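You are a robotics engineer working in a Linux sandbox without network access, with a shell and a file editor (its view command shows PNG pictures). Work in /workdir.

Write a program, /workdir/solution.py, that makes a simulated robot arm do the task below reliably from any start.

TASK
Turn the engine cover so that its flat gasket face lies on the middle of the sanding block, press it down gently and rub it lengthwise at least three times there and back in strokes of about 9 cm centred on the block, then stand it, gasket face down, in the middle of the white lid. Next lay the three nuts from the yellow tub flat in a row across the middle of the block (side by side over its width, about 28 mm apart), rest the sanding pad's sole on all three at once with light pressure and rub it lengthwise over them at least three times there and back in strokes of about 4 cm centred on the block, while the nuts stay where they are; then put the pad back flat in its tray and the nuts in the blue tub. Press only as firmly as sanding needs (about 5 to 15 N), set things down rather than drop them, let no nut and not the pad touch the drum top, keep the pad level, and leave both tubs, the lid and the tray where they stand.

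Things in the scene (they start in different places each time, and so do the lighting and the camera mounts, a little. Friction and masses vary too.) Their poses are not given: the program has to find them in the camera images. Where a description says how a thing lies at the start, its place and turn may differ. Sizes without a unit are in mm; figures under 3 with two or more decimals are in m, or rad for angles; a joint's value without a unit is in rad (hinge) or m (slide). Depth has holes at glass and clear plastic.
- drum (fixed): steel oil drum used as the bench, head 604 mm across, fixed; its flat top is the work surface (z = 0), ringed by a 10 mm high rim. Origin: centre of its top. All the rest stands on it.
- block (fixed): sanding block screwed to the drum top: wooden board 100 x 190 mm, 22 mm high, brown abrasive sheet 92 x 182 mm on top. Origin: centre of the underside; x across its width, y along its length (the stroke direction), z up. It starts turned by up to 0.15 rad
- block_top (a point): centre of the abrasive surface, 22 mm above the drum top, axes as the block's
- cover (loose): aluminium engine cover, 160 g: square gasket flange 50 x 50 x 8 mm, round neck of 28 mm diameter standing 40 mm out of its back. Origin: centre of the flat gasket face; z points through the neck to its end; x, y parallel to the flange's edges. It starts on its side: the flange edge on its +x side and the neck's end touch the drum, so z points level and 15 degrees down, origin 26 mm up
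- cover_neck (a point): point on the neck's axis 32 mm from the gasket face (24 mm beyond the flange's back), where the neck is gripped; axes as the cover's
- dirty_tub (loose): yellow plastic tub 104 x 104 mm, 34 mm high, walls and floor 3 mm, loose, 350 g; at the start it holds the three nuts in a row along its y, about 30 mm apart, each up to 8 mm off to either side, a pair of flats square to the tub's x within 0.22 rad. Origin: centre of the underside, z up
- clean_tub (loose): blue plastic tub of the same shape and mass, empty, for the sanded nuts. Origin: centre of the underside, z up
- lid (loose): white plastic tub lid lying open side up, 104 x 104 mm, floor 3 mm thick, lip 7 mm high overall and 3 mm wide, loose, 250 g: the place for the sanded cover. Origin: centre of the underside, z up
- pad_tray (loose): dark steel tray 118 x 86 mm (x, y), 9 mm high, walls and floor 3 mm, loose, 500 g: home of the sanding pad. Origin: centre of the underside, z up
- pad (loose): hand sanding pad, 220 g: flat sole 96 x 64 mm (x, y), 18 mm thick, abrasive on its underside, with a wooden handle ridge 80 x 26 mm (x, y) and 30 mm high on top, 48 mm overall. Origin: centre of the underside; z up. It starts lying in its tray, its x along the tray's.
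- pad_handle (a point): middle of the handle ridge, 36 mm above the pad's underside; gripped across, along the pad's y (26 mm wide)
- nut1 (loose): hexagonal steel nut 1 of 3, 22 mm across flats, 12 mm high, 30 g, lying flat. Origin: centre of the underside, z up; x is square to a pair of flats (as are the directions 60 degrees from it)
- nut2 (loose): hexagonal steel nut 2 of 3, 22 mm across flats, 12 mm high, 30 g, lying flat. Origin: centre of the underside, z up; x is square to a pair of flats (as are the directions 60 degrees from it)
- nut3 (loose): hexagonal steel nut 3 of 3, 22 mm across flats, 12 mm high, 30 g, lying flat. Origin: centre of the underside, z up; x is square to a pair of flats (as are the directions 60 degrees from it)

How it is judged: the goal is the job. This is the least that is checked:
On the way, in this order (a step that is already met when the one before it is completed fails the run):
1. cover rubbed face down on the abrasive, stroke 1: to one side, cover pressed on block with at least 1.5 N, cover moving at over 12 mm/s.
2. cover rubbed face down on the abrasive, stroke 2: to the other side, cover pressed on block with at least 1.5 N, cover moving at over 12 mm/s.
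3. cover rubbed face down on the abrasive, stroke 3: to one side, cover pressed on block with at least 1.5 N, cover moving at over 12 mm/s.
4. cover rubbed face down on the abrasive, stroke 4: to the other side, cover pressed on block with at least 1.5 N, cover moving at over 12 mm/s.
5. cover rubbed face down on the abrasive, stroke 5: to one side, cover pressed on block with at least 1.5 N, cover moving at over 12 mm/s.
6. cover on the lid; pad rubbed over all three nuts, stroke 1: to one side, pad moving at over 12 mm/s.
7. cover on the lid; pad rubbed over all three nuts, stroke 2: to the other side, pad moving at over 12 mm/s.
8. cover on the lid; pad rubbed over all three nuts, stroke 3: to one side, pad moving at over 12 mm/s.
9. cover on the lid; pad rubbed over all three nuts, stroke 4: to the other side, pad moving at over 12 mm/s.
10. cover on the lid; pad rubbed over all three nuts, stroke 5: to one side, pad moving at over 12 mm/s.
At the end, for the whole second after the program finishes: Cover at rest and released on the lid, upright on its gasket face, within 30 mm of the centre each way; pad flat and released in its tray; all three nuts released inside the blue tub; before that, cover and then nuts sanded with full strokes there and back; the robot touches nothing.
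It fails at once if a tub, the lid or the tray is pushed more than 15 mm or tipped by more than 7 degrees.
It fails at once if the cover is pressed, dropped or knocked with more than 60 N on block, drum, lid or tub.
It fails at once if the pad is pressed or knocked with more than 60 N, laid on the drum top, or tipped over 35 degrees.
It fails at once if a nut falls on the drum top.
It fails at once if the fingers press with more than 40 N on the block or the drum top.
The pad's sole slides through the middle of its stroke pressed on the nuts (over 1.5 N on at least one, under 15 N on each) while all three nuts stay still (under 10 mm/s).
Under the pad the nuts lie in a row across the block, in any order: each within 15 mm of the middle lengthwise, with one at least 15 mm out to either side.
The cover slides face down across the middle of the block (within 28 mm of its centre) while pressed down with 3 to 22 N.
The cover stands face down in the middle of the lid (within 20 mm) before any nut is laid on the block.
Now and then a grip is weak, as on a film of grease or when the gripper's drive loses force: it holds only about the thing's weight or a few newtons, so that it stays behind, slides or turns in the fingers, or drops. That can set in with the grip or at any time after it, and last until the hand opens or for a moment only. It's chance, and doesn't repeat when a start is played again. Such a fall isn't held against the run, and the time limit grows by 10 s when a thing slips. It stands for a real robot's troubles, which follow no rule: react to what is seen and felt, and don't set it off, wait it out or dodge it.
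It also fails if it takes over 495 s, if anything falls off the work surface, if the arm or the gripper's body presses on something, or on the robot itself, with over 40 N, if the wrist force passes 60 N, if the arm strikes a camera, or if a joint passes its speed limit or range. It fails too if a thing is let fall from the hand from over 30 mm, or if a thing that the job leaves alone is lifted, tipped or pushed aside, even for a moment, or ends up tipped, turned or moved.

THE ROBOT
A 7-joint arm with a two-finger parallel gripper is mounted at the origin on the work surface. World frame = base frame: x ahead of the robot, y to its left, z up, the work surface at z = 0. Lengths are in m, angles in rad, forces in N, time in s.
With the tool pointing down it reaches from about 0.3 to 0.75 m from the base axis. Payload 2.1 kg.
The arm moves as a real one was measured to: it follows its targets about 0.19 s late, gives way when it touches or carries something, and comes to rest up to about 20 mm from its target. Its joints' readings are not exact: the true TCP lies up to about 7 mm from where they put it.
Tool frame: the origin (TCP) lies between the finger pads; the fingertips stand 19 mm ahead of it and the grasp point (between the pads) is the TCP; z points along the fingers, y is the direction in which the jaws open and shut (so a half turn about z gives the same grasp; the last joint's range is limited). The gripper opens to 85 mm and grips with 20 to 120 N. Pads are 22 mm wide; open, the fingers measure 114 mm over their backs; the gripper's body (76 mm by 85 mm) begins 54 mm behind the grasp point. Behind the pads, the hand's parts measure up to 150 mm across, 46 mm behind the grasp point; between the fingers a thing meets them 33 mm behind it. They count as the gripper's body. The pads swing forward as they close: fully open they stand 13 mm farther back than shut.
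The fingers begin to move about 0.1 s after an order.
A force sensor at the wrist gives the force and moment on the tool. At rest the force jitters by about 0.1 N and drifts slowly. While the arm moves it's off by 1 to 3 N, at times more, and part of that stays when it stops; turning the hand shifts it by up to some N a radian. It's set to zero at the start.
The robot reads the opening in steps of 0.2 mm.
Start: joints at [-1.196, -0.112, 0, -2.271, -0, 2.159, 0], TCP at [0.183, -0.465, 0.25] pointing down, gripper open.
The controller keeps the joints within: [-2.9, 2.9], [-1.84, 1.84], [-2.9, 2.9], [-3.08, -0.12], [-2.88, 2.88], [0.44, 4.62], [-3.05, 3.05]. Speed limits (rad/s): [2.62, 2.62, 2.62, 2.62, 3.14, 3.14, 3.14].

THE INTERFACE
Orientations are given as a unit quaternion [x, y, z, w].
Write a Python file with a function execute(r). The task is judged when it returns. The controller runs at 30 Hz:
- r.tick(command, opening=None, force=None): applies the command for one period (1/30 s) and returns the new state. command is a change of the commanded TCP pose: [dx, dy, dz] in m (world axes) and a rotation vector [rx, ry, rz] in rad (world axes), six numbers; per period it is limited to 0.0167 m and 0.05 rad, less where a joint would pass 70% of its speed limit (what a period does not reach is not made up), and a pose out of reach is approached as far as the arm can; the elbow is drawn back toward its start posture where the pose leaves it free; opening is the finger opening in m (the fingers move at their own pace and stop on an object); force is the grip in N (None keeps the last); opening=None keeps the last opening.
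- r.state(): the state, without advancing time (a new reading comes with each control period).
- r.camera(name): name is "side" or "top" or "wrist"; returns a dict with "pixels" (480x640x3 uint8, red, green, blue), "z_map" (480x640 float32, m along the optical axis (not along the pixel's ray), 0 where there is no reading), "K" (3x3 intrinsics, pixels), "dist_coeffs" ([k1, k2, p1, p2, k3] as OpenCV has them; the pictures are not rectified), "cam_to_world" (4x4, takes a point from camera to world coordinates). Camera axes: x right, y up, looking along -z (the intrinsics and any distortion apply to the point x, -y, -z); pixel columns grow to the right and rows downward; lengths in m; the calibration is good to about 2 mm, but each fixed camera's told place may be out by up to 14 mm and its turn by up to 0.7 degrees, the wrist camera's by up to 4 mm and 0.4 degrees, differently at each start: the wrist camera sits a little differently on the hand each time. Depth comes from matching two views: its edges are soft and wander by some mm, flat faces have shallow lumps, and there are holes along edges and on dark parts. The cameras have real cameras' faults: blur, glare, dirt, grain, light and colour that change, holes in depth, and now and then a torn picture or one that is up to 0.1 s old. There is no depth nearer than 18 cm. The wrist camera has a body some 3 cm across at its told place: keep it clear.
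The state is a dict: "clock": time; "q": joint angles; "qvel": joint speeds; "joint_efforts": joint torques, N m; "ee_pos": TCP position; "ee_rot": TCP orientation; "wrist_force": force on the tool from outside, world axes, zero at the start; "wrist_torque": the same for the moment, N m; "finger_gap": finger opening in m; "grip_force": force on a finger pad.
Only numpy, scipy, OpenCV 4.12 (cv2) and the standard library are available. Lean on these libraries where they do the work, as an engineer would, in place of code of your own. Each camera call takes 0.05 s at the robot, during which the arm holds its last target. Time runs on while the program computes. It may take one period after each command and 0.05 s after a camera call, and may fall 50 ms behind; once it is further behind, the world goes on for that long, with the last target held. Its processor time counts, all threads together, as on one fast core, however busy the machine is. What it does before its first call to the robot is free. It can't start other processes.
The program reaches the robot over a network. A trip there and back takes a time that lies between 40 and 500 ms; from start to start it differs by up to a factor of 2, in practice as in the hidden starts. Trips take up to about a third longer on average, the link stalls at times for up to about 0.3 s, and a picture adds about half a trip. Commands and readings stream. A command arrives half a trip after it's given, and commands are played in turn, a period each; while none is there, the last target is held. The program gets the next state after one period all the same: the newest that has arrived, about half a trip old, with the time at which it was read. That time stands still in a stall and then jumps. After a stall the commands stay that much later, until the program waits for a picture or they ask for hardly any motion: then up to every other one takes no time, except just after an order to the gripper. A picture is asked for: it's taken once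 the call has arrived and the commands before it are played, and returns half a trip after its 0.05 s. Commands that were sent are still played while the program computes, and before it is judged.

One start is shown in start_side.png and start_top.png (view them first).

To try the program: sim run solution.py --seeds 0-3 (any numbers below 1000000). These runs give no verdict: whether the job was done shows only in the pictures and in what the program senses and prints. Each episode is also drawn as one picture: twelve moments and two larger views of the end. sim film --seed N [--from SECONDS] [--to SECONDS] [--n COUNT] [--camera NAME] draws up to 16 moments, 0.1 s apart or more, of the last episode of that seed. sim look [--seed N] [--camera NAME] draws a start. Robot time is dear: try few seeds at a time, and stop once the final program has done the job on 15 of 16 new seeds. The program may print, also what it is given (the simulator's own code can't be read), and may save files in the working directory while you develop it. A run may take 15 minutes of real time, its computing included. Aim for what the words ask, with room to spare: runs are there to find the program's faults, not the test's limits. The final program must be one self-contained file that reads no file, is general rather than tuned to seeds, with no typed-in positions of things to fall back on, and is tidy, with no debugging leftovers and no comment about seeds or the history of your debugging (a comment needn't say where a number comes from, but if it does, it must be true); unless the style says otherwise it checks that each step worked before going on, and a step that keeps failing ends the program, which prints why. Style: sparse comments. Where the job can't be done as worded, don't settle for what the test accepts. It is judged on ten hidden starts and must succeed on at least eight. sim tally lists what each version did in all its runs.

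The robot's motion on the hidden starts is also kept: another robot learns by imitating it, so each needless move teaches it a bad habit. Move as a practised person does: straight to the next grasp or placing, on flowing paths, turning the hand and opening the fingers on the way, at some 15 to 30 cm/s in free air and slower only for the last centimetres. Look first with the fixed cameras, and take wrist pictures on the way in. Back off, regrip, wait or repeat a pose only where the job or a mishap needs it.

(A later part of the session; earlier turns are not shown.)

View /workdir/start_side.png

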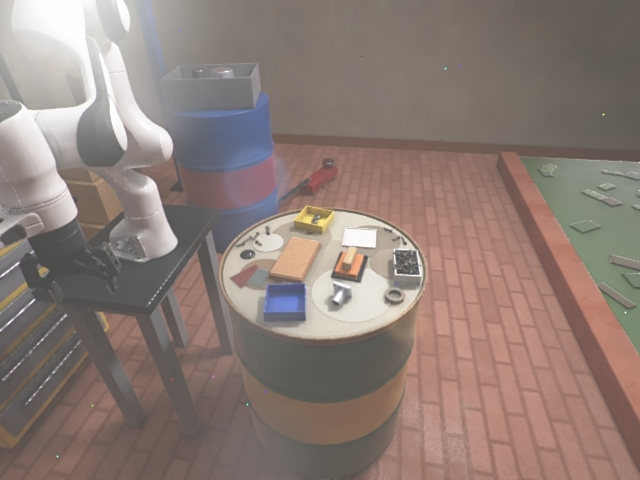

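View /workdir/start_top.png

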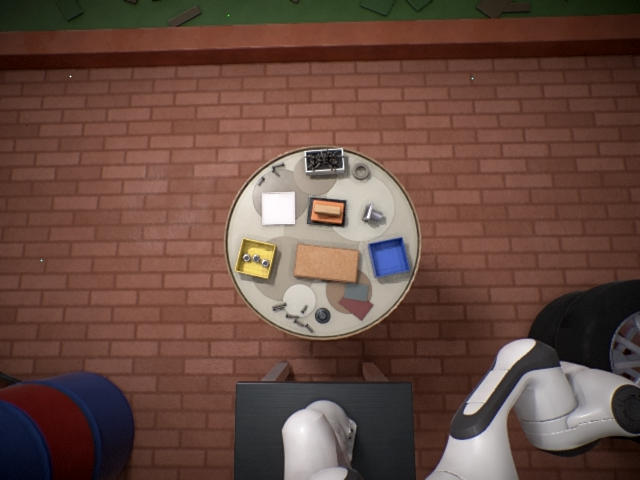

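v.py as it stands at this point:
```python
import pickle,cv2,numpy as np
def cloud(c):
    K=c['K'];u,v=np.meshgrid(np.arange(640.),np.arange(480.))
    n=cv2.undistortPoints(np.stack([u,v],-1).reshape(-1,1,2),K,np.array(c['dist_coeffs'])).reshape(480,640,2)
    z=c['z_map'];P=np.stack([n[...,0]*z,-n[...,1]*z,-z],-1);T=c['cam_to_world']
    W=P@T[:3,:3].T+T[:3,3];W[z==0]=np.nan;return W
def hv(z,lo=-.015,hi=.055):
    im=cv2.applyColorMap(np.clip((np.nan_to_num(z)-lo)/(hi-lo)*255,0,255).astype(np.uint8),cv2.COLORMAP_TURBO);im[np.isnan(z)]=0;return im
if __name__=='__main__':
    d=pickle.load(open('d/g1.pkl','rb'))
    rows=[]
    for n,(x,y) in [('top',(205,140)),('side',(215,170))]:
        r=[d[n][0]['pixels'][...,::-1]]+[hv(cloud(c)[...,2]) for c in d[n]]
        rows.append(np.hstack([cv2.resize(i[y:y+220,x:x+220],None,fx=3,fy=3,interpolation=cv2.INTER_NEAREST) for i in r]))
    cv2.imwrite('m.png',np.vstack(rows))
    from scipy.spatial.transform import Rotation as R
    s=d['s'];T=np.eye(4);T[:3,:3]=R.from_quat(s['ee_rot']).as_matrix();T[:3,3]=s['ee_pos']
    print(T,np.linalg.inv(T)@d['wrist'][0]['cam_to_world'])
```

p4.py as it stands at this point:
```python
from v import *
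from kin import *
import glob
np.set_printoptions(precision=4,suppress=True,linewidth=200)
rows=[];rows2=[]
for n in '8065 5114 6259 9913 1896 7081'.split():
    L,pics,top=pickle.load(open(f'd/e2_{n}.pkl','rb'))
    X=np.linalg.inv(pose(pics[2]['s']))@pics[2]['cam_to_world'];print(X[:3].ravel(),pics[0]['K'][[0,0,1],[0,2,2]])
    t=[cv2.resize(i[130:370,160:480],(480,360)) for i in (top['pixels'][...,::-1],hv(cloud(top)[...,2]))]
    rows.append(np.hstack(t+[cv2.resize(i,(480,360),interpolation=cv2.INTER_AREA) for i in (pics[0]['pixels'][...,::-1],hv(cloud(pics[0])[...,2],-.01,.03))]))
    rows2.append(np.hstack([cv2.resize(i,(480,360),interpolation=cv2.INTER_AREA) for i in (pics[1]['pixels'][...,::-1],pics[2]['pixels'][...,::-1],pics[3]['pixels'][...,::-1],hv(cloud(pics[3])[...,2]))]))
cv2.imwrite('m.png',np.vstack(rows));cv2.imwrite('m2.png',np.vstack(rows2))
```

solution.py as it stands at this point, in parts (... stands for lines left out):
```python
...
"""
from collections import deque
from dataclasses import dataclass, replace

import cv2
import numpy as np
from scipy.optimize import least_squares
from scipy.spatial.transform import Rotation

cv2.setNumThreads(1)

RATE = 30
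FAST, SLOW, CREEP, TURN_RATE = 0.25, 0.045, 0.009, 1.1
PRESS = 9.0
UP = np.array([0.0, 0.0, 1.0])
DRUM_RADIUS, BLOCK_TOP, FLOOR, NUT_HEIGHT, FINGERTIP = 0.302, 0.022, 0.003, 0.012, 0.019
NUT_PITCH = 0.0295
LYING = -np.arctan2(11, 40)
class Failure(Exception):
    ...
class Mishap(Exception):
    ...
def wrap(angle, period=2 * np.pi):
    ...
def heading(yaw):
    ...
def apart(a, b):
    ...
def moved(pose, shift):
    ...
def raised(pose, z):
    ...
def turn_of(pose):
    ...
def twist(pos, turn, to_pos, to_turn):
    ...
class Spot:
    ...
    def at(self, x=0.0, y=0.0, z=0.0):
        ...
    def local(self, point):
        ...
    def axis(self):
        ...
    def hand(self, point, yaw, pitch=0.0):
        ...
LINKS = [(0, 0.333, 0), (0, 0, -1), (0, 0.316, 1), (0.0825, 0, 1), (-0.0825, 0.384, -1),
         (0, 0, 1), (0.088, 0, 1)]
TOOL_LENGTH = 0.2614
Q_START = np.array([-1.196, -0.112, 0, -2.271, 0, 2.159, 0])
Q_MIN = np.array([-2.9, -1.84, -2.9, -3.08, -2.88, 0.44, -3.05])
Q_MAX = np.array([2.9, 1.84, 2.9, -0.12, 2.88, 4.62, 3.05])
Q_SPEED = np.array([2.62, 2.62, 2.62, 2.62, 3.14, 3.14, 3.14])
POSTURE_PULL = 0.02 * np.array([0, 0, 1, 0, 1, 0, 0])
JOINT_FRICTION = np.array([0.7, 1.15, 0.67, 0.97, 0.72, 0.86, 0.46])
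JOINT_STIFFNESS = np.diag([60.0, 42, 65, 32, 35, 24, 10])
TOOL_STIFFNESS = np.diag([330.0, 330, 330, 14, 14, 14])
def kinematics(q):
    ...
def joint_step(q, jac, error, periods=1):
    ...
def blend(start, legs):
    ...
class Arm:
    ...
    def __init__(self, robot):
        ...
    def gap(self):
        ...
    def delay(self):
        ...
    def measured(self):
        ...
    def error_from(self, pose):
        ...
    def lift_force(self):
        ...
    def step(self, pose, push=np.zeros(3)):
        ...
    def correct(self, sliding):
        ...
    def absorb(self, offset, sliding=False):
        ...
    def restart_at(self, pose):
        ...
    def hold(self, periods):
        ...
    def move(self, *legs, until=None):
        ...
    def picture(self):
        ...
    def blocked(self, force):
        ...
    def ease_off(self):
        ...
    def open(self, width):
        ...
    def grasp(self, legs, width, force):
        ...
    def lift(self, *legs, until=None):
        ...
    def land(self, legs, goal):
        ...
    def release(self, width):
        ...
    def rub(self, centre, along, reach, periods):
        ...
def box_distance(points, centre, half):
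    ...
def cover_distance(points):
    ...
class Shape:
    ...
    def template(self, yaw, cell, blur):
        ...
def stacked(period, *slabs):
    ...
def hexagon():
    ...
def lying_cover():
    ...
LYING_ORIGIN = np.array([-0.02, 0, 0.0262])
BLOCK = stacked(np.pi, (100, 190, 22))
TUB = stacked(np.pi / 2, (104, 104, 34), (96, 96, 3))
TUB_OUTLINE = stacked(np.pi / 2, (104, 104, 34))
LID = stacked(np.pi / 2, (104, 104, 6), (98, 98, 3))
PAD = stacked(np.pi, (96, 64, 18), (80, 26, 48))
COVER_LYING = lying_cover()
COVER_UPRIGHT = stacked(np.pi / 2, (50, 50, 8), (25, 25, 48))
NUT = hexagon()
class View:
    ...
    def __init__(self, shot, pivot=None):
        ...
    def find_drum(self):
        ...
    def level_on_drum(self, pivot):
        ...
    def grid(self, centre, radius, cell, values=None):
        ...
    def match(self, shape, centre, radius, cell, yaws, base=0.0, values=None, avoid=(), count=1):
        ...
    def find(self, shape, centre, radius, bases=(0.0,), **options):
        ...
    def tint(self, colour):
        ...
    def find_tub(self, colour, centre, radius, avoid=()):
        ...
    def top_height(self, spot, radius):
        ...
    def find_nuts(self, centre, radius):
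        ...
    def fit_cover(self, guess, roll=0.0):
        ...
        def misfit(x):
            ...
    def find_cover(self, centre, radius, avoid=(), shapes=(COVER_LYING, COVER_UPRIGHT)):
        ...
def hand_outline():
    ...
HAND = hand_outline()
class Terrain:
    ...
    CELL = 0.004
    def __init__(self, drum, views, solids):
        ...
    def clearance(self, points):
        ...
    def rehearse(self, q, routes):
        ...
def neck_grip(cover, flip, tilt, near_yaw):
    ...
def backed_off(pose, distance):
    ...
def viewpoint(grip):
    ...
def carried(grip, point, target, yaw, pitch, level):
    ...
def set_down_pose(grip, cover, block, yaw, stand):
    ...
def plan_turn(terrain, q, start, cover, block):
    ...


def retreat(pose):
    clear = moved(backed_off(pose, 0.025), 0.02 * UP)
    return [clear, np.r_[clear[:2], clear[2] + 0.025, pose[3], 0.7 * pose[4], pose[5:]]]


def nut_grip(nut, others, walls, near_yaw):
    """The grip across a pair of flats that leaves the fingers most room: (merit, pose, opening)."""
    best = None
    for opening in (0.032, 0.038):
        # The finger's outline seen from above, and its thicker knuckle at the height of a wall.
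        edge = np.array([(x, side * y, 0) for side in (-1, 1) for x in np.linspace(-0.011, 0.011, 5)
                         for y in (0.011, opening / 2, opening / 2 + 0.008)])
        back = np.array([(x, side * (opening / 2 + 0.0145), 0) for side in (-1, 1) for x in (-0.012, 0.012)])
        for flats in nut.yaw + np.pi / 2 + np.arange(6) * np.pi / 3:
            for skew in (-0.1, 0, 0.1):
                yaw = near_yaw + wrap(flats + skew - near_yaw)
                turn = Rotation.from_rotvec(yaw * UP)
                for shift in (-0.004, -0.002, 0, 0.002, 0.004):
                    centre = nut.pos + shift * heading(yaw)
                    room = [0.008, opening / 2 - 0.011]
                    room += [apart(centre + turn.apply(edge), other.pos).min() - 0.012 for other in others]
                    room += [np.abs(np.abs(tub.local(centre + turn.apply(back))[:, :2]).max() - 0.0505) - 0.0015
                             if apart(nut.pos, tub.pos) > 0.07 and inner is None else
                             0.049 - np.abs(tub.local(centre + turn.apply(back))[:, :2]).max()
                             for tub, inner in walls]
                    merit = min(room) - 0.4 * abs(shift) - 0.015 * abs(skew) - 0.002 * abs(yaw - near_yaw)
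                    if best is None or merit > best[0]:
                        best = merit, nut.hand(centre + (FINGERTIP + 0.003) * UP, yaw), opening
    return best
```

```bash
cd /workdir; python3 - <<'E'
s=open('solution.py').read()
s=s[:s.index('def nut_grip')]
s=s.replace("from scipy.spatial.transform","from scipy.spatial import cKDTree\nfrom scipy.spatial.transform")
s+='''def nut_grip(nut, others, walls, near_yaw):
    """The grip across a pair of flats that leaves the fingers most room: (merit, pose, opening)."""
    opening, flats, skew, shift = (a.ravel() for a in np.meshgrid(
        [0.033, 0.039], np.arange(6) * np.pi / 3, [-0.1, -0.05, 0, 0.05, 0.1], np.linspace(-0.004, 0.004, 5)))
    yaw = near_yaw + wrap(nut.yaw + np.pi / 2 + flats + skew - near_yaw)

    def outline(xs, ys):
        spin = np.exp(1j * yaw)
        points = np.stack([(x + shift + 1j * side * y) * spin for x in xs for y in ys for side in (-1, 1)], 1)
        return np.stack([points.real, points.imag], -1) + nut.pos[:2]

    room = np.minimum(0.008, opening / 2 - 0.011)
    pads = outline(np.linspace(-0.011, 0.011, 5), [0.011, opening / 2, opening / 2 + 0.008])
    for other in others:
        room = np.minimum(room, apart(pads, other.pos).min(1) - 0.012)
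    if len(walls):
        knuckles = outline([-0.011, 0, 0.011], [opening / 2, opening / 2 + 0.007, opening / 2 + 0.0145])
        room = np.minimum(room, cKDTree(walls).query(knuckles, distance_upper_bound=0.02)[0].min(1) - 0.001)
    merit = room - 0.4 * np.abs(shift) - 0.015 * np.abs(skew) - 0.002 * np.abs(yaw - near_yaw)
    i = merit.argmax()
    centre = nut.pos + shift[i] * heading(yaw[i]) + (FINGERTIP + 0.003) * UP
    return merit[i], nut.hand(centre, yaw[i]), opening[i]


def inside(tub, point):
    return np.abs(tub.local(point)[:2]).max() < 0.049


# ---------------------------------------------------------------- the job

class Job:
    TRIES = 6

    def __init__(self, robot):
        self.robot = robot
        self.arm = Arm(robot)
        self.cover_sanded = False

    def run(self):
        self.attempt("surveying the drum", self.survey)
        self.attempt("finding the lid", self.overview)
        self.attempt("sanding the cover", self.sand_cover)
        self.attempt("laying out the nuts", self.lay_out_nuts)
        self.attempt("sanding the nuts", self.sand_nuts)
        self.attempt("putting the nuts away", self.put_nuts_away)

    def attempt(self, name, step):
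        for self.tries in range(self.TRIES):
            try:
                return step()
            except Mishap as mishap:
                print(f"{self.arm.state['clock']:.0f} s, {name}: {mishap}")
                reason = mishap
        raise Failure(f"{name} keeps failing: {reason}")

    def way_to(self, pose, height):
        """Legs that lead up to `height` and across to above `pose`."""
        start = self.arm.pose
        if apart(start, pose) < 0.02 and abs(start[3] - pose[3]) < 0.3:
            return []
        legs = [(raised(start, height), FAST)] if start[2] < height - 0.003 else []
        return legs + ([(raised(pose, height), FAST)] if pose[2] + 0.028 < height else [])

    def look(self, pose=None, height=0.09):
        if pose is not None:
            self.arm.lift(*self.way_to(pose, height), (pose, FAST))
        for retakes in (2, 1, 0):
            try:
                return View(self.arm.picture(), self.arm.pose[:3])
            except Mishap:
                if not retakes:
                    raise

    def above(self, spot, yaw, height):
        """A pose from which the fingers don't hide the spot."""
        return spot.hand(np.r_[spot.pos[:2], height] + 0.02 * heading(yaw), yaw)

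    def facing(self, yaw, period, near=0.0):
        return near + wrap(yaw - near, period)

    def wide_views(self, near):
        """Views from higher up, the first about `near`, for a thing that went astray."""
        inward = self.drum + (np.r_[near[:2], 0] - self.drum) * 0.7
        places = [inward] + [self.drum + 0.13 * heading(a) for a in np.radians([45, 135, 225, 315])]
        for place in places:
            yield self.look(np.r_[place[:2] + [0.02, 0], 0.22, 0, 0, self.block.level], 0.12), place

    def survey(self):
        view = self.top = View(self.robot.camera("side" if self.tries % 3 == 2 else "top"))
        self.drum = view.drum
        self.block = view.find(BLOCK, self.drum, 0.24)
        self.pad = view.find(PAD, self.drum, 0.26, avoid=[(self.block.pos, 0.08)])
        taken = [(self.block.at(y=y), 0.08) for y in (-0.05, 0, 0.05)] + [(self.pad.pos, 0.07)]
        self.blue = view.find_tub("blue", self.drum, 0.26, taken)
        self.yellow = view.find_tub("yellow", self.drum, 0.26, taken)
        self.cover = view.find_cover(self.drum, 0.28, self.footprints(0.01))
        for name in ("block", "pad", "blue", "yellow", "cover"):
            if getattr(self, name).score < 0.15:
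                raise Mishap(f"can't see the {name} one" if name in ("blue", "yellow") else f"can't see the {name}")
        self.block.yaw = wrap(self.block.yaw, np.pi)

        # The row of nuts shows as a band that is not yellow.
        local = np.abs(self.yellow.local(view.points)[:, :2])
        nuts = local[(local.max(1) < 0.04) & (view.tint("yellow") < 0.5)]
        if len(nuts) and nuts[:, 1].mean() > nuts[:, 0].mean():
            self.yellow.yaw += np.pi / 2

    def footprints(self, margin):
        return [(self.block.at(y=y), 0.05 + margin) for y in (-0.05, 0, 0.05)] + [
            (self.pad.pos, 0.043 + margin), (self.blue.pos, 0.052 + margin), (self.yellow.pos, 0.052 + margin)]

    def refined(self, spot, found, period):
        return replace(found, yaw=self.facing(found.yaw, period, spot.yaw)) if found.score > 0.35 else spot

    def overview(self):
        """One wrist picture on the way to the cover; the lid is too flat and pale for the fixed cameras."""
        self.arm.open(0.06)
        sideways = np.clip(self.cover.pos[1] - self.drum[1], -0.08, 0.03)
        shift = [(0.02, sideways), (0.06, 0.1), (-0.08, 0.0), (0.06, -0.1)][self.tries % 4]
        view = self.look(np.r_[self.drum[:2] + shift, 0.3, 0, 0, 0, 0])
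        self.block = self.refined(self.block, view.find(BLOCK, self.block.pos, 0.04), np.pi)
        self.pad = self.refined(self.pad, view.find(PAD, self.pad.pos, 0.04, (FLOOR,)), np.pi)
        self.blue = self.refined(self.blue, view.find(TUB, self.blue.pos, 0.04), np.pi / 2)
        self.yellow = self.refined(self.yellow, view.find(TUB, self.yellow.pos, 0.04), np.pi / 2)
        self.lid = view.find(LID, self.drum, 0.26, avoid=self.footprints(0.035))
        if self.lid.score < 0.3:
            raise Mishap("can't see the lid")
        cover = view.find_cover(self.cover.pos, 0.05, self.footprints(0.005), [COVER_LYING])
        if cover.score < 0.5:
            cover = view.find_cover(self.drum, 0.28, self.footprints(0.005), [COVER_LYING])
        if cover.score < 0.5:
            raise Mishap("can't see the cover")
        solids = [(self.block, 0.1, 0.19, BLOCK_TOP), (self.blue, 0.104, 0.104, 0.034),
                  (self.yellow, 0.104, 0.104, 0.034), (self.lid, 0.104, 0.104, 0.007),
                  (self.pad, 0.118, 0.086, 0.009), (self.pad, 0.096, 0.064, 0.021), (self.pad, 0.08, 0.026, 0.051)]
        self.terrain = Terrain(self.drum, [(self.top, self.cover, 0.02), (view, cover, 0.006)], solids)
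        self.cover = cover

    # ---- cover

    def sand_cover(self):
        if self.tries:
            self.search_cover()
        for _ in range(4):
            if self.cover.elevation > 1.3:
                break
            self.turn_cover()
        else:
            raise Mishap("the cover won't stay on its face")
        if self.cover_sanded and np.abs(self.lid.local(self.cover.pos)[:2]).max() < 0.012:
            return
        arm, cover, block = self.arm, self.cover, self.block
        grip = cover.hand(cover.at(z=0.034), block.yaw)
        arm.open(0.052)
        held = arm.grasp(self.way_to(grip, 0.11) + [(moved(grip, 0.038 * UP), FAST), (grip, SLOW)], 0.028, 70)
        if not self.cover_sanded:
            if apart(cover.pos, block.pos) > 0.02:
                self.put_cover(carried(held, cover.pos, block.at(z=BLOCK_TOP), block.yaw, 0, block.level))
            centre = carried(held, cover.pos, block.pos, block.yaw, 0, block.level)
            if not arm.rub(centre, heading(block.yaw + np.pi / 2), 0.045, 34):
                arm.release(0.052)
                raise Mishap("the strokes were not full")
            self.cover_sanded = True
        self.put_cover(carried(held, cover.pos, self.lid.at(z=FLOOR), block.yaw, 0, self.lid.level))
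        arm.release(0.052)

    def put_cover(self, goal):
        early = self.arm.land(self.way_to(goal, 0.115), goal)
        if abs(early) > 0.006:
            self.arm.release(0.06)
            raise Mishap(f"the cover touched down {early * 1000:.0f} mm off the expected height")

    def search_cover(self):
        near = self.arm.pose[:3]
        self.arm.open(0.06)
        if self.arm.pose[2] < 0.09:
            self.arm.lift(*[(pose, FAST) for pose in retreat(self.arm.pose)])
        for view, place in self.wide_views(near):
            cover = view.find_cover(place, 0.2, [(self.pad.pos, 0.04)])
            if cover.score > 0.6:
                self.cover = cover
                if cover.elevation > 1.3:
                    self.see_cover(self.above(cover, self.block.yaw, cover.pos[2] + 0.115), cover.pos)
                return
        raise Mishap("can't find the cover")

    def see_cover(self, pose, near):
        view = self.look(pose, 0.11)
        if apart(near, self.block.pos) < 0.03:
            self.block = self.refined(self.block, view.find(BLOCK, self.block.pos, 0.02), np.pi)
        self.cover = view.find_cover(near, 0.04)
        if self.cover.score < 0.6:
            raise Mishap("the cover is not where it was put")

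    def turn_cover(self):
        arm, block = self.arm, self.block
        flip, tilt, yaw, end_yaw, stand = plan_turn(self.terrain, arm.q, arm.pose, self.cover, block)
        cover = self.look(viewpoint(neck_grip(self.cover, flip, tilt, yaw)), 0).fit_cover(self.cover)
        if cover.score < 0.5 or abs(wrap(cover.yaw - self.cover.yaw)) > 0.4:
            raise Mishap("the cover looks different from close by")
        grip = neck_grip(cover, flip, tilt, yaw)
        arm.open(0.056)
        held = arm.grasp([(backed_off(grip, 0.035), FAST), (grip, SLOW)], 0.028, 70)
        goal = set_down_pose(held, cover, block, end_yaw, stand)
        arm.land([(raised(held, 0.11), FAST), (raised(goal, 0.11), FAST)], goal)
        arm.release(0.056)
        arm.lift(*[(pose, FAST) for pose in retreat(arm.pose)],
                 (self.above(block, block.yaw if stand else end_yaw, 0.135), FAST))
        self.see_cover(None, block.pos)

    # ---- nuts

    def row_place(self, slot):
        return self.block.at(x=slot * NUT_PITCH, z=BLOCK_TOP)

    def see_nuts(self, spot, yaw, radius):
        view = self.look(self.above(spot, yaw, max(0.11, spot.pos[2] + 0.1)), 0.1)
        return view, view.find_nuts(spot.pos, radius)

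    def see_block(self):
        view = self.look(self.above(self.block, self.block.yaw, 0.125), 0.1)
        self.block = self.refined(self.block, view.find(BLOCK, self.block.pos, 0.02), np.pi)
        return view, [nut for nut in view.find_nuts(self.block.pos, 0.095) if nut.pos[2] > view.floor + 0.015
                      and np.all(np.abs(self.block.local(nut.pos)[:2]) < [0.05, 0.095])]

    def see_tub(self, tub):
        view = self.look(self.above(tub, self.facing(tub.yaw, np.pi), 0.11), 0.1)
        vars(tub).update(vars(self.refined(tub, view.find(TUB, tub.pos, 0.025), np.pi / 2)))
        return view, [nut for nut in view.find_nuts(tub.pos, 0.06) if inside(tub, nut.pos)]

    def pick_nut(self, view, wanted, nuts, near_yaw):
        """Grip the most accessible of the wanted nuts; returns it and the hand's pose."""
        heights, _, corner = view.grid(wanted[0].pos, 0.12, 0.002)
        walls = np.argwhere(heights > wanted[0].pos[2] - view.floor + 0.017) * 0.002 + corner
        for tub in (self.yellow, self.blue):
            rim = [tub.at(*xy)[:2] for a in (-0.05, 0.05) for b in np.linspace(-0.05, 0.05, 41) for xy in ((a, b), (b, a))]
            walls = np.r_[walls, rim]
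        grips = [(nut_grip(nut, [n for n in nuts if n is not nut], walls, near_yaw), nut) for nut in wanted]
        (_, grip, opening), nut = max(grips, key=lambda pair: pair[0][0])
        nuts[:] = [n for n in nuts if n is not nut]
        self.arm.open(opening)
        entry = 0.045 if nut.pos[2] < 0.015 else 0.028
        legs = self.way_to(grip, 0.09) + [(moved(grip, entry * UP), FAST), (grip, SLOW)]
        return nut, self.arm.grasp(legs, 0.0225, 40)

    def put_nut(self, nut, held, target, yaw, level, opening):
        goal = carried(held, nut.pos, target, yaw, 0, level)
        legs = self.way_to(goal, 0.09)
        self.arm.land(legs + [(moved(goal, 0.04 * UP), FAST)] * int(target[2] < 0.015), goal)
        self.arm.release(opening)

    def search_nut(self, is_settled):
        """Find a nut that went astray, and look at it from close by."""
        for view, place in self.wide_views(self.last_seen):
            for nut in view.find_nuts(place, 0.16):
                if apart(nut.pos, self.drum) < DRUM_RADIUS and not is_settled(nut):
                    view, nuts = self.see_nuts(nut, 0.0, 0.05)
                    wanted = [n for n in nuts if apart(n.pos, nut.pos) < 0.015]
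                    if wanted:
                        return view, wanted, nuts
        raise Mishap("can't find the missing nut")

    def slot_of(self, nut):
        x, y, z = self.block.local(nut.pos)
        slot = int(np.clip(np.rint(x / NUT_PITCH), -1, 1))
        fits = abs(x - slot * NUT_PITCH) < 0.007 and abs(y) < 0.007 and abs(z - BLOCK_TOP) < 0.005
        return slot if fits else None

    def lay_out_nuts(self):
        free, strays = [-1, 0, 1], []
        self.last_seen = self.arm.pose[:3]
        for _ in range(5):
            if self.tries or len(free) < 3:
                view, nuts = self.see_block()
                free = [slot for slot in (-1, 0, 1) if slot not in map(self.slot_of, nuts)]
                strays = [nut for nut in nuts if self.slot_of(nut) is None]
            if not free:
                return
            if strays:
                wanted = strays[:1]
                gaps = [min([apart(n.pos, self.row_place(slot)) for n in nuts if n is not wanted[0]] + [0.03])
                        - 0.01 * apart(wanted[0].pos, self.row_place(slot)) for slot in free]
                free = [free[np.argmax(gaps)]]
            else:
                view, nuts = self.see_tub(self.yellow)
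                wanted = list(nuts)
                if not wanted:
                    view, wanted, nuts = self.search_nut(lambda nut: self.slot_of(nut) is not None)
            near_yaw = self.arm.pose[3]
            while free and wanted:
                nut, held = self.pick_nut(view, wanted, nuts, near_yaw)
                wanted = [n for n in wanted if n is not nut]
                self.put_nut(nut, held, self.row_place(free.pop(0)), self.block.yaw, self.block.level, 0.034)
        raise Mishap("the row is not complete")

    def sand_nuts(self):
        arm, block = self.arm, self.block
        arm.open(0.05)
        yaw = self.facing(self.pad.yaw, np.pi, block.yaw)
        view = self.look(self.above(self.pad, yaw, 0.125), 0.1)
        pad = view.find(PAD, self.pad.pos, 0.025, (FLOOR,))
        if pad.score < 0.4:
            raise Mishap("can't see the pad")
        grip = pad.hand(pad.at(z=0.042), self.facing(pad.yaw, np.pi, yaw))
        held = arm.grasp([(moved(grip, 0.032 * UP), FAST), (grip, SLOW)], 0.026, 70)
        goal = carried(held, pad.pos, block.at(z=BLOCK_TOP + NUT_HEIGHT), block.yaw, held[4], block.level)
        arm.land(self.way_to(goal, 0.12), goal)
        if not arm.rub(goal, heading(block.yaw + np.pi / 2), 0.02, 24):
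            print("strokes not full")
        arm.land(self.way_to(held, 0.12), held)
        arm.release(0.05)

    def put_nuts_away(self):
        self.arm.open(0.039)
        self.blue.yaw = self.facing(self.blue.yaw, np.pi / 2, self.block.yaw)
        view, nuts = self.see_block()
        for slot in (-1, 0, 1):
            nut, held = self.pick_nut(view, list(nuts), nuts, self.block.yaw)
            if slot == -1:
                self.see_tub(self.blue)
            self.put_nut(nut, held, self.blue.at(x=slot * 0.0285, z=FLOOR), self.blue.yaw, self.blue.level, 0.032)
        print(len(self.see_tub(self.blue)[1]))


def execute(r):
    try:
        Job(r).run()
    except Failure as failure:
        print(f"Stopped: {failure}")
'''
open('solution.py','w').write(s)
E
cat > t1.py <<'E'
import pickle,time,numpy as np,cv2,sys
from solution import *
from v import hv
np.set_printoptions(precision=3,suppress=True,linewidth=200)
class Rb:
    def __init__(s,top,pic,L):s.c={'top':top,'wrist':pic};s.s=pic['s']
    def state(s):return s.s
    def camera(s,n):return s.c[n]
def draw(view,things,c):
    h,v,co=view.grid(c,.33,.004 if view.fixed else .002);im=hv(np.where(v,h,np.nan));im=cv2.resize(im,(660,660),interpolation=cv2.INTER_NEAREST)
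    px=lambda p:tuple(((p[:2]-co)[::-1]*1000+1).round().astype(int))
    for s,x,y in things:
        cv2.polylines(im,[np.array([px(s.at(a*x/2,b*y/2)) for a,b in((1,1),(1,-1),(-1,-1),(-1,1))])],True,(255,255,255));cv2.line(im,px(s.pos),px(s.at(x=.05)),(255,0,255),1)
    return im
def things(j):return [(j.block,.1,.19),(j.pad,.096,.064),(j.blue,.104,.104),(j.yellow,.104,.104),(j.cover,.002,.05)]
if __name__=='__main__':
  ims=[];ims2=[]
  for n in '8065 5114 6259 9913 1896 7081'.split():
    L,pics,top=pickle.load(open(f'd/e2_{n}.pkl','rb'))
    j=Job(Rb(top,pics[0],L));j.tries=0;t=time.process_time()
    try:j.survey()
    except Mishap as e:print(e)
    print(n,'%.2f'%(time.process_time()-t),j.drum,np.array([s[0].score for s in things(j)]));a=draw(j.top,things(j),j.drum)
    t=time.process_time();V=View(pics[0],pics[0]['s']['ee_pos']);j.look=lambda *a:V
    try:j.overview()
    except Mishap as e:print(e)
    print('   %.2f'%(time.process_time()-t),np.array([s[0].score for s in things(j)]),j.lid.score,j.cover)
    ims.append(a);ims2.append(draw(V,things(j)+[(j.lid,.104,.104)],j.drum))
    t=time.process_time();print('   ',plan_turn(j.terrain,pics[0]['s']['q'],np.r_[.6,0,.3,0,0,0,0],j.cover,j.block),'%.2f'%(time.process_time()-t))
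    pickle.dump((j.terrain,j.block,j.cover,pics[0]['s']['q']),open(f'd/ter_{n}.pkl','wb'))
    for c in pics[1:3]:
        t=time.process_time();V=View(c,c['s']['ee_pos'])
        if apart(j.yellow.pos,c['s']['ee_pos'])<.2:print('   nuts',[(np.r_[x.pos,x.yaw,x.score]) for x in V.find_nuts(j.yellow.pos,.06)],V.find(TUB,j.yellow.pos,.025).score,'%.2f'%(time.process_time()-t))
    print('   ',View(pics[3],pics[3]['s']['ee_pos']).fit_cover(j.cover))
  cv2.imwrite('m.png',np.vstack([np.hstack(ims[:3]),np.hstack(ims[3:])]));cv2.imwrite('m2.png',np.vstack([np.hstack(ims2[:3]),np.hstack(ims2[3:])]))
E
OMP_NUM_THREADS=1 python3 t1.py
```

```text
8065 0.84 [0.544 0.    0.   ] [0.956 0.855 0.893 0.703 0.898]
   0.62 [0.927 0.862 0.418 0.703 0.988] 0.7892925 Spot(pos=array([ 0.576, -0.13 ,  0.03 ]), yaw=np.float64(0.49135302911147444), level=array([-0.018,  0.005]), score=np.float64(0.9878378378378379), elevation=np.float64(-0.26836621090590684))
    (1, np.float64(0.6283185307179586), np.float64(-2.650239624478319), np.float64(-1.3962634015954636), True) 0.20
   nuts [array([0.491, 0.216, 0.007, 0.   , 0.883]), array([0.485, 0.187, 0.007, 0.305, 0.881]), array([0.489, 0.157, 0.007, 0.   , 0.88 ])] 0.31059825 0.15
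    Spot(pos=array([ 0.579, -0.128,  0.033]), yaw=np.float64(0.5132851750532235), level=array([ 0.004, -0.006]), score=np.float64(0.7782101167315175), elevation=np.float64(-0.26836621090590684))
5114 0.81 [0.55 0.   0.  ] [0.961 0.929 0.883 0.702 0.853]
   0.73 [0.948 0.915 0.547 0.394 0.99 ] 0.792652 Spot(pos=array([ 0.642, -0.117,  0.03 ]), yaw=np.float64(-1.3206147525625507), level=array([-0.012,  0.003]), score=np.float64(0.9904761904761905), elevation=np.float64(-0.26836621090590684))
    (1, np.float64(0.6283185307179586), np.float64(1.8209779010272424), np.float64(1.3962634015954636), True) 0.20
   nuts [array([ 0.504, -0.205,  0.006,  0.916,  0.837]), array([ 0.509, -0.176,  0.006,  0.785,  0.594])] 0.28952312 0.19
    Spot(pos=array([ 0.647, -0.111,  0.03 ]), yaw=np.float64(-1.2400423319662597), level=array([ 0.009, -0.002]), score=np.float64(0.9953379953379954), elevation=np.float64(-0.26836621090590684))
6259 0.75 [0.55 0.   0.  ] [0.971 0.9   0.892 0.636 0.699]
   1.25 [0.872 0.864 0.892 0.361 0.972] 0.72907805 Spot(pos=array([ 0.654, -0.037,  0.028]), yaw=np.float64(2.440530661409818), level=array([-0.01 ,  0.004]), score=np.float64(0.9720670391061452), elevation=np.float64(-0.26836621090590684))
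    (1, np.float64(0.6283185307179586), np.float64(-0.7010619921799748), np.float64(-1.3962634015954636), True) 0.33
   nuts [array([0.588, 0.208, 0.005, 0.436, 0.535])] 0.3220876 0.18
    Spot(pos=array([ 0.66 , -0.031,  0.026]), yaw=np.float64(2.4032766692819494), level=array([0.017, 0.001]), score=np.float64(0.9925), elevation=np.float64(-0.26836621090590684))
9913 0.97 [0.562 0.006 0.   ] [0.977 0.905 0.898 0.728 0.865]
   0.70 [0.714 0.889 0.375 0.728 0.976] 0.8031354 Spot(pos=array([0.644, 0.013, 0.029]), yaw=np.float64(1.5114657340456812), level=array([-0.013,  0.01 ]), score=np.float64(0.9755102040816327), elevation=np.float64(-0.26836621090590684))
    (0, np.float64(0.2617993877991494), np.float64(1.5114657340456812), np.float64(1.641280908292694), False) 0.09
   nuts [array([0.5  , 0.177, 0.005, 0.   , 0.841]), array([0.489, 0.206, 0.005, 0.349, 0.859]), array([0.48 , 0.234, 0.006, 0.436, 0.811])] 0.22115529 0.20
    Spot(pos=array([0.648, 0.012, 0.031]), yaw=np.float64(1.5527853743289637), level=array([0.003, 0.004]), score=np.float64(0.7571606475716065), elevation=np.float64(-0.26836621090590684))
1896 1.10 [0.55 0.   0.  ] [0.975 0.877 0.885 0.694 0.901]
   0.72 [0.673 0.867 0.581 0.694 0.983] 0.7975516 Spot(pos=array([ 0.592, -0.184,  0.027]), yaw=np.float64(0.9558039019319308), level=array([-0.017,  0.006]), score=np.float64(0.983357452966715), elevation=np.float64(-0.26836621090590684))
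    (1, np.float64(0.6283185307179586), np.float64(-2.1857887516578636), np.float64(-1.3962634015954636), True) 0.29
   nuts [array([ 0.488, -0.226,  0.003,  0.305,  0.869]), array([ 0.481, -0.197,  0.003,  0.218,  0.844]), array([ 0.478, -0.169,  0.003,  0.   ,  0.715])] 0.22130579 0.24
    Spot(pos=array([ 0.599, -0.179,  0.025]), yaw=np.float64(0.9631293342664452), level=array([0.009, 0.002]), score=np.float64(0.9972183588317107), elevation=np.float64(-0.26836621090590684))
7081 0.96 [0.574 0.036 0.   ] [0.969 0.841 0.905 0.698 0.866]
   0.77 [0.911 0.848 0.542 0.698 0.99 ] 0.8217352 Spot(pos=array([0.685, 0.134, 0.027]), yaw=np.float64(1.213809145980496), level=array([-0.009,  0.006]), score=np.float64(0.9896640826873385), elevation=np.float64(-0.26836621090590684))
    (0, np.float64(0.0), np.float64(1.213809145980496), np.float64(1.4318468450112718), False) 0.09
   nuts [array([0.51 , 0.168, 0.003, 0.829, 0.859]), array([0.462, 0.2  , 0.004, 0.916, 0.849]), array([0.487, 0.186, 0.004, 0.131, 0.853])] 0.21927506 0.23
    Spot(pos=array([0.691, 0.131, 0.028]), yaw=np.float64(1.2227795744797791), level=array([-0.008, -0.014]), score=np.float64(1.0), elevation=np.float64(-0.26836621090590684))
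```

View /workdir/m.png

View /workdir/m2.png

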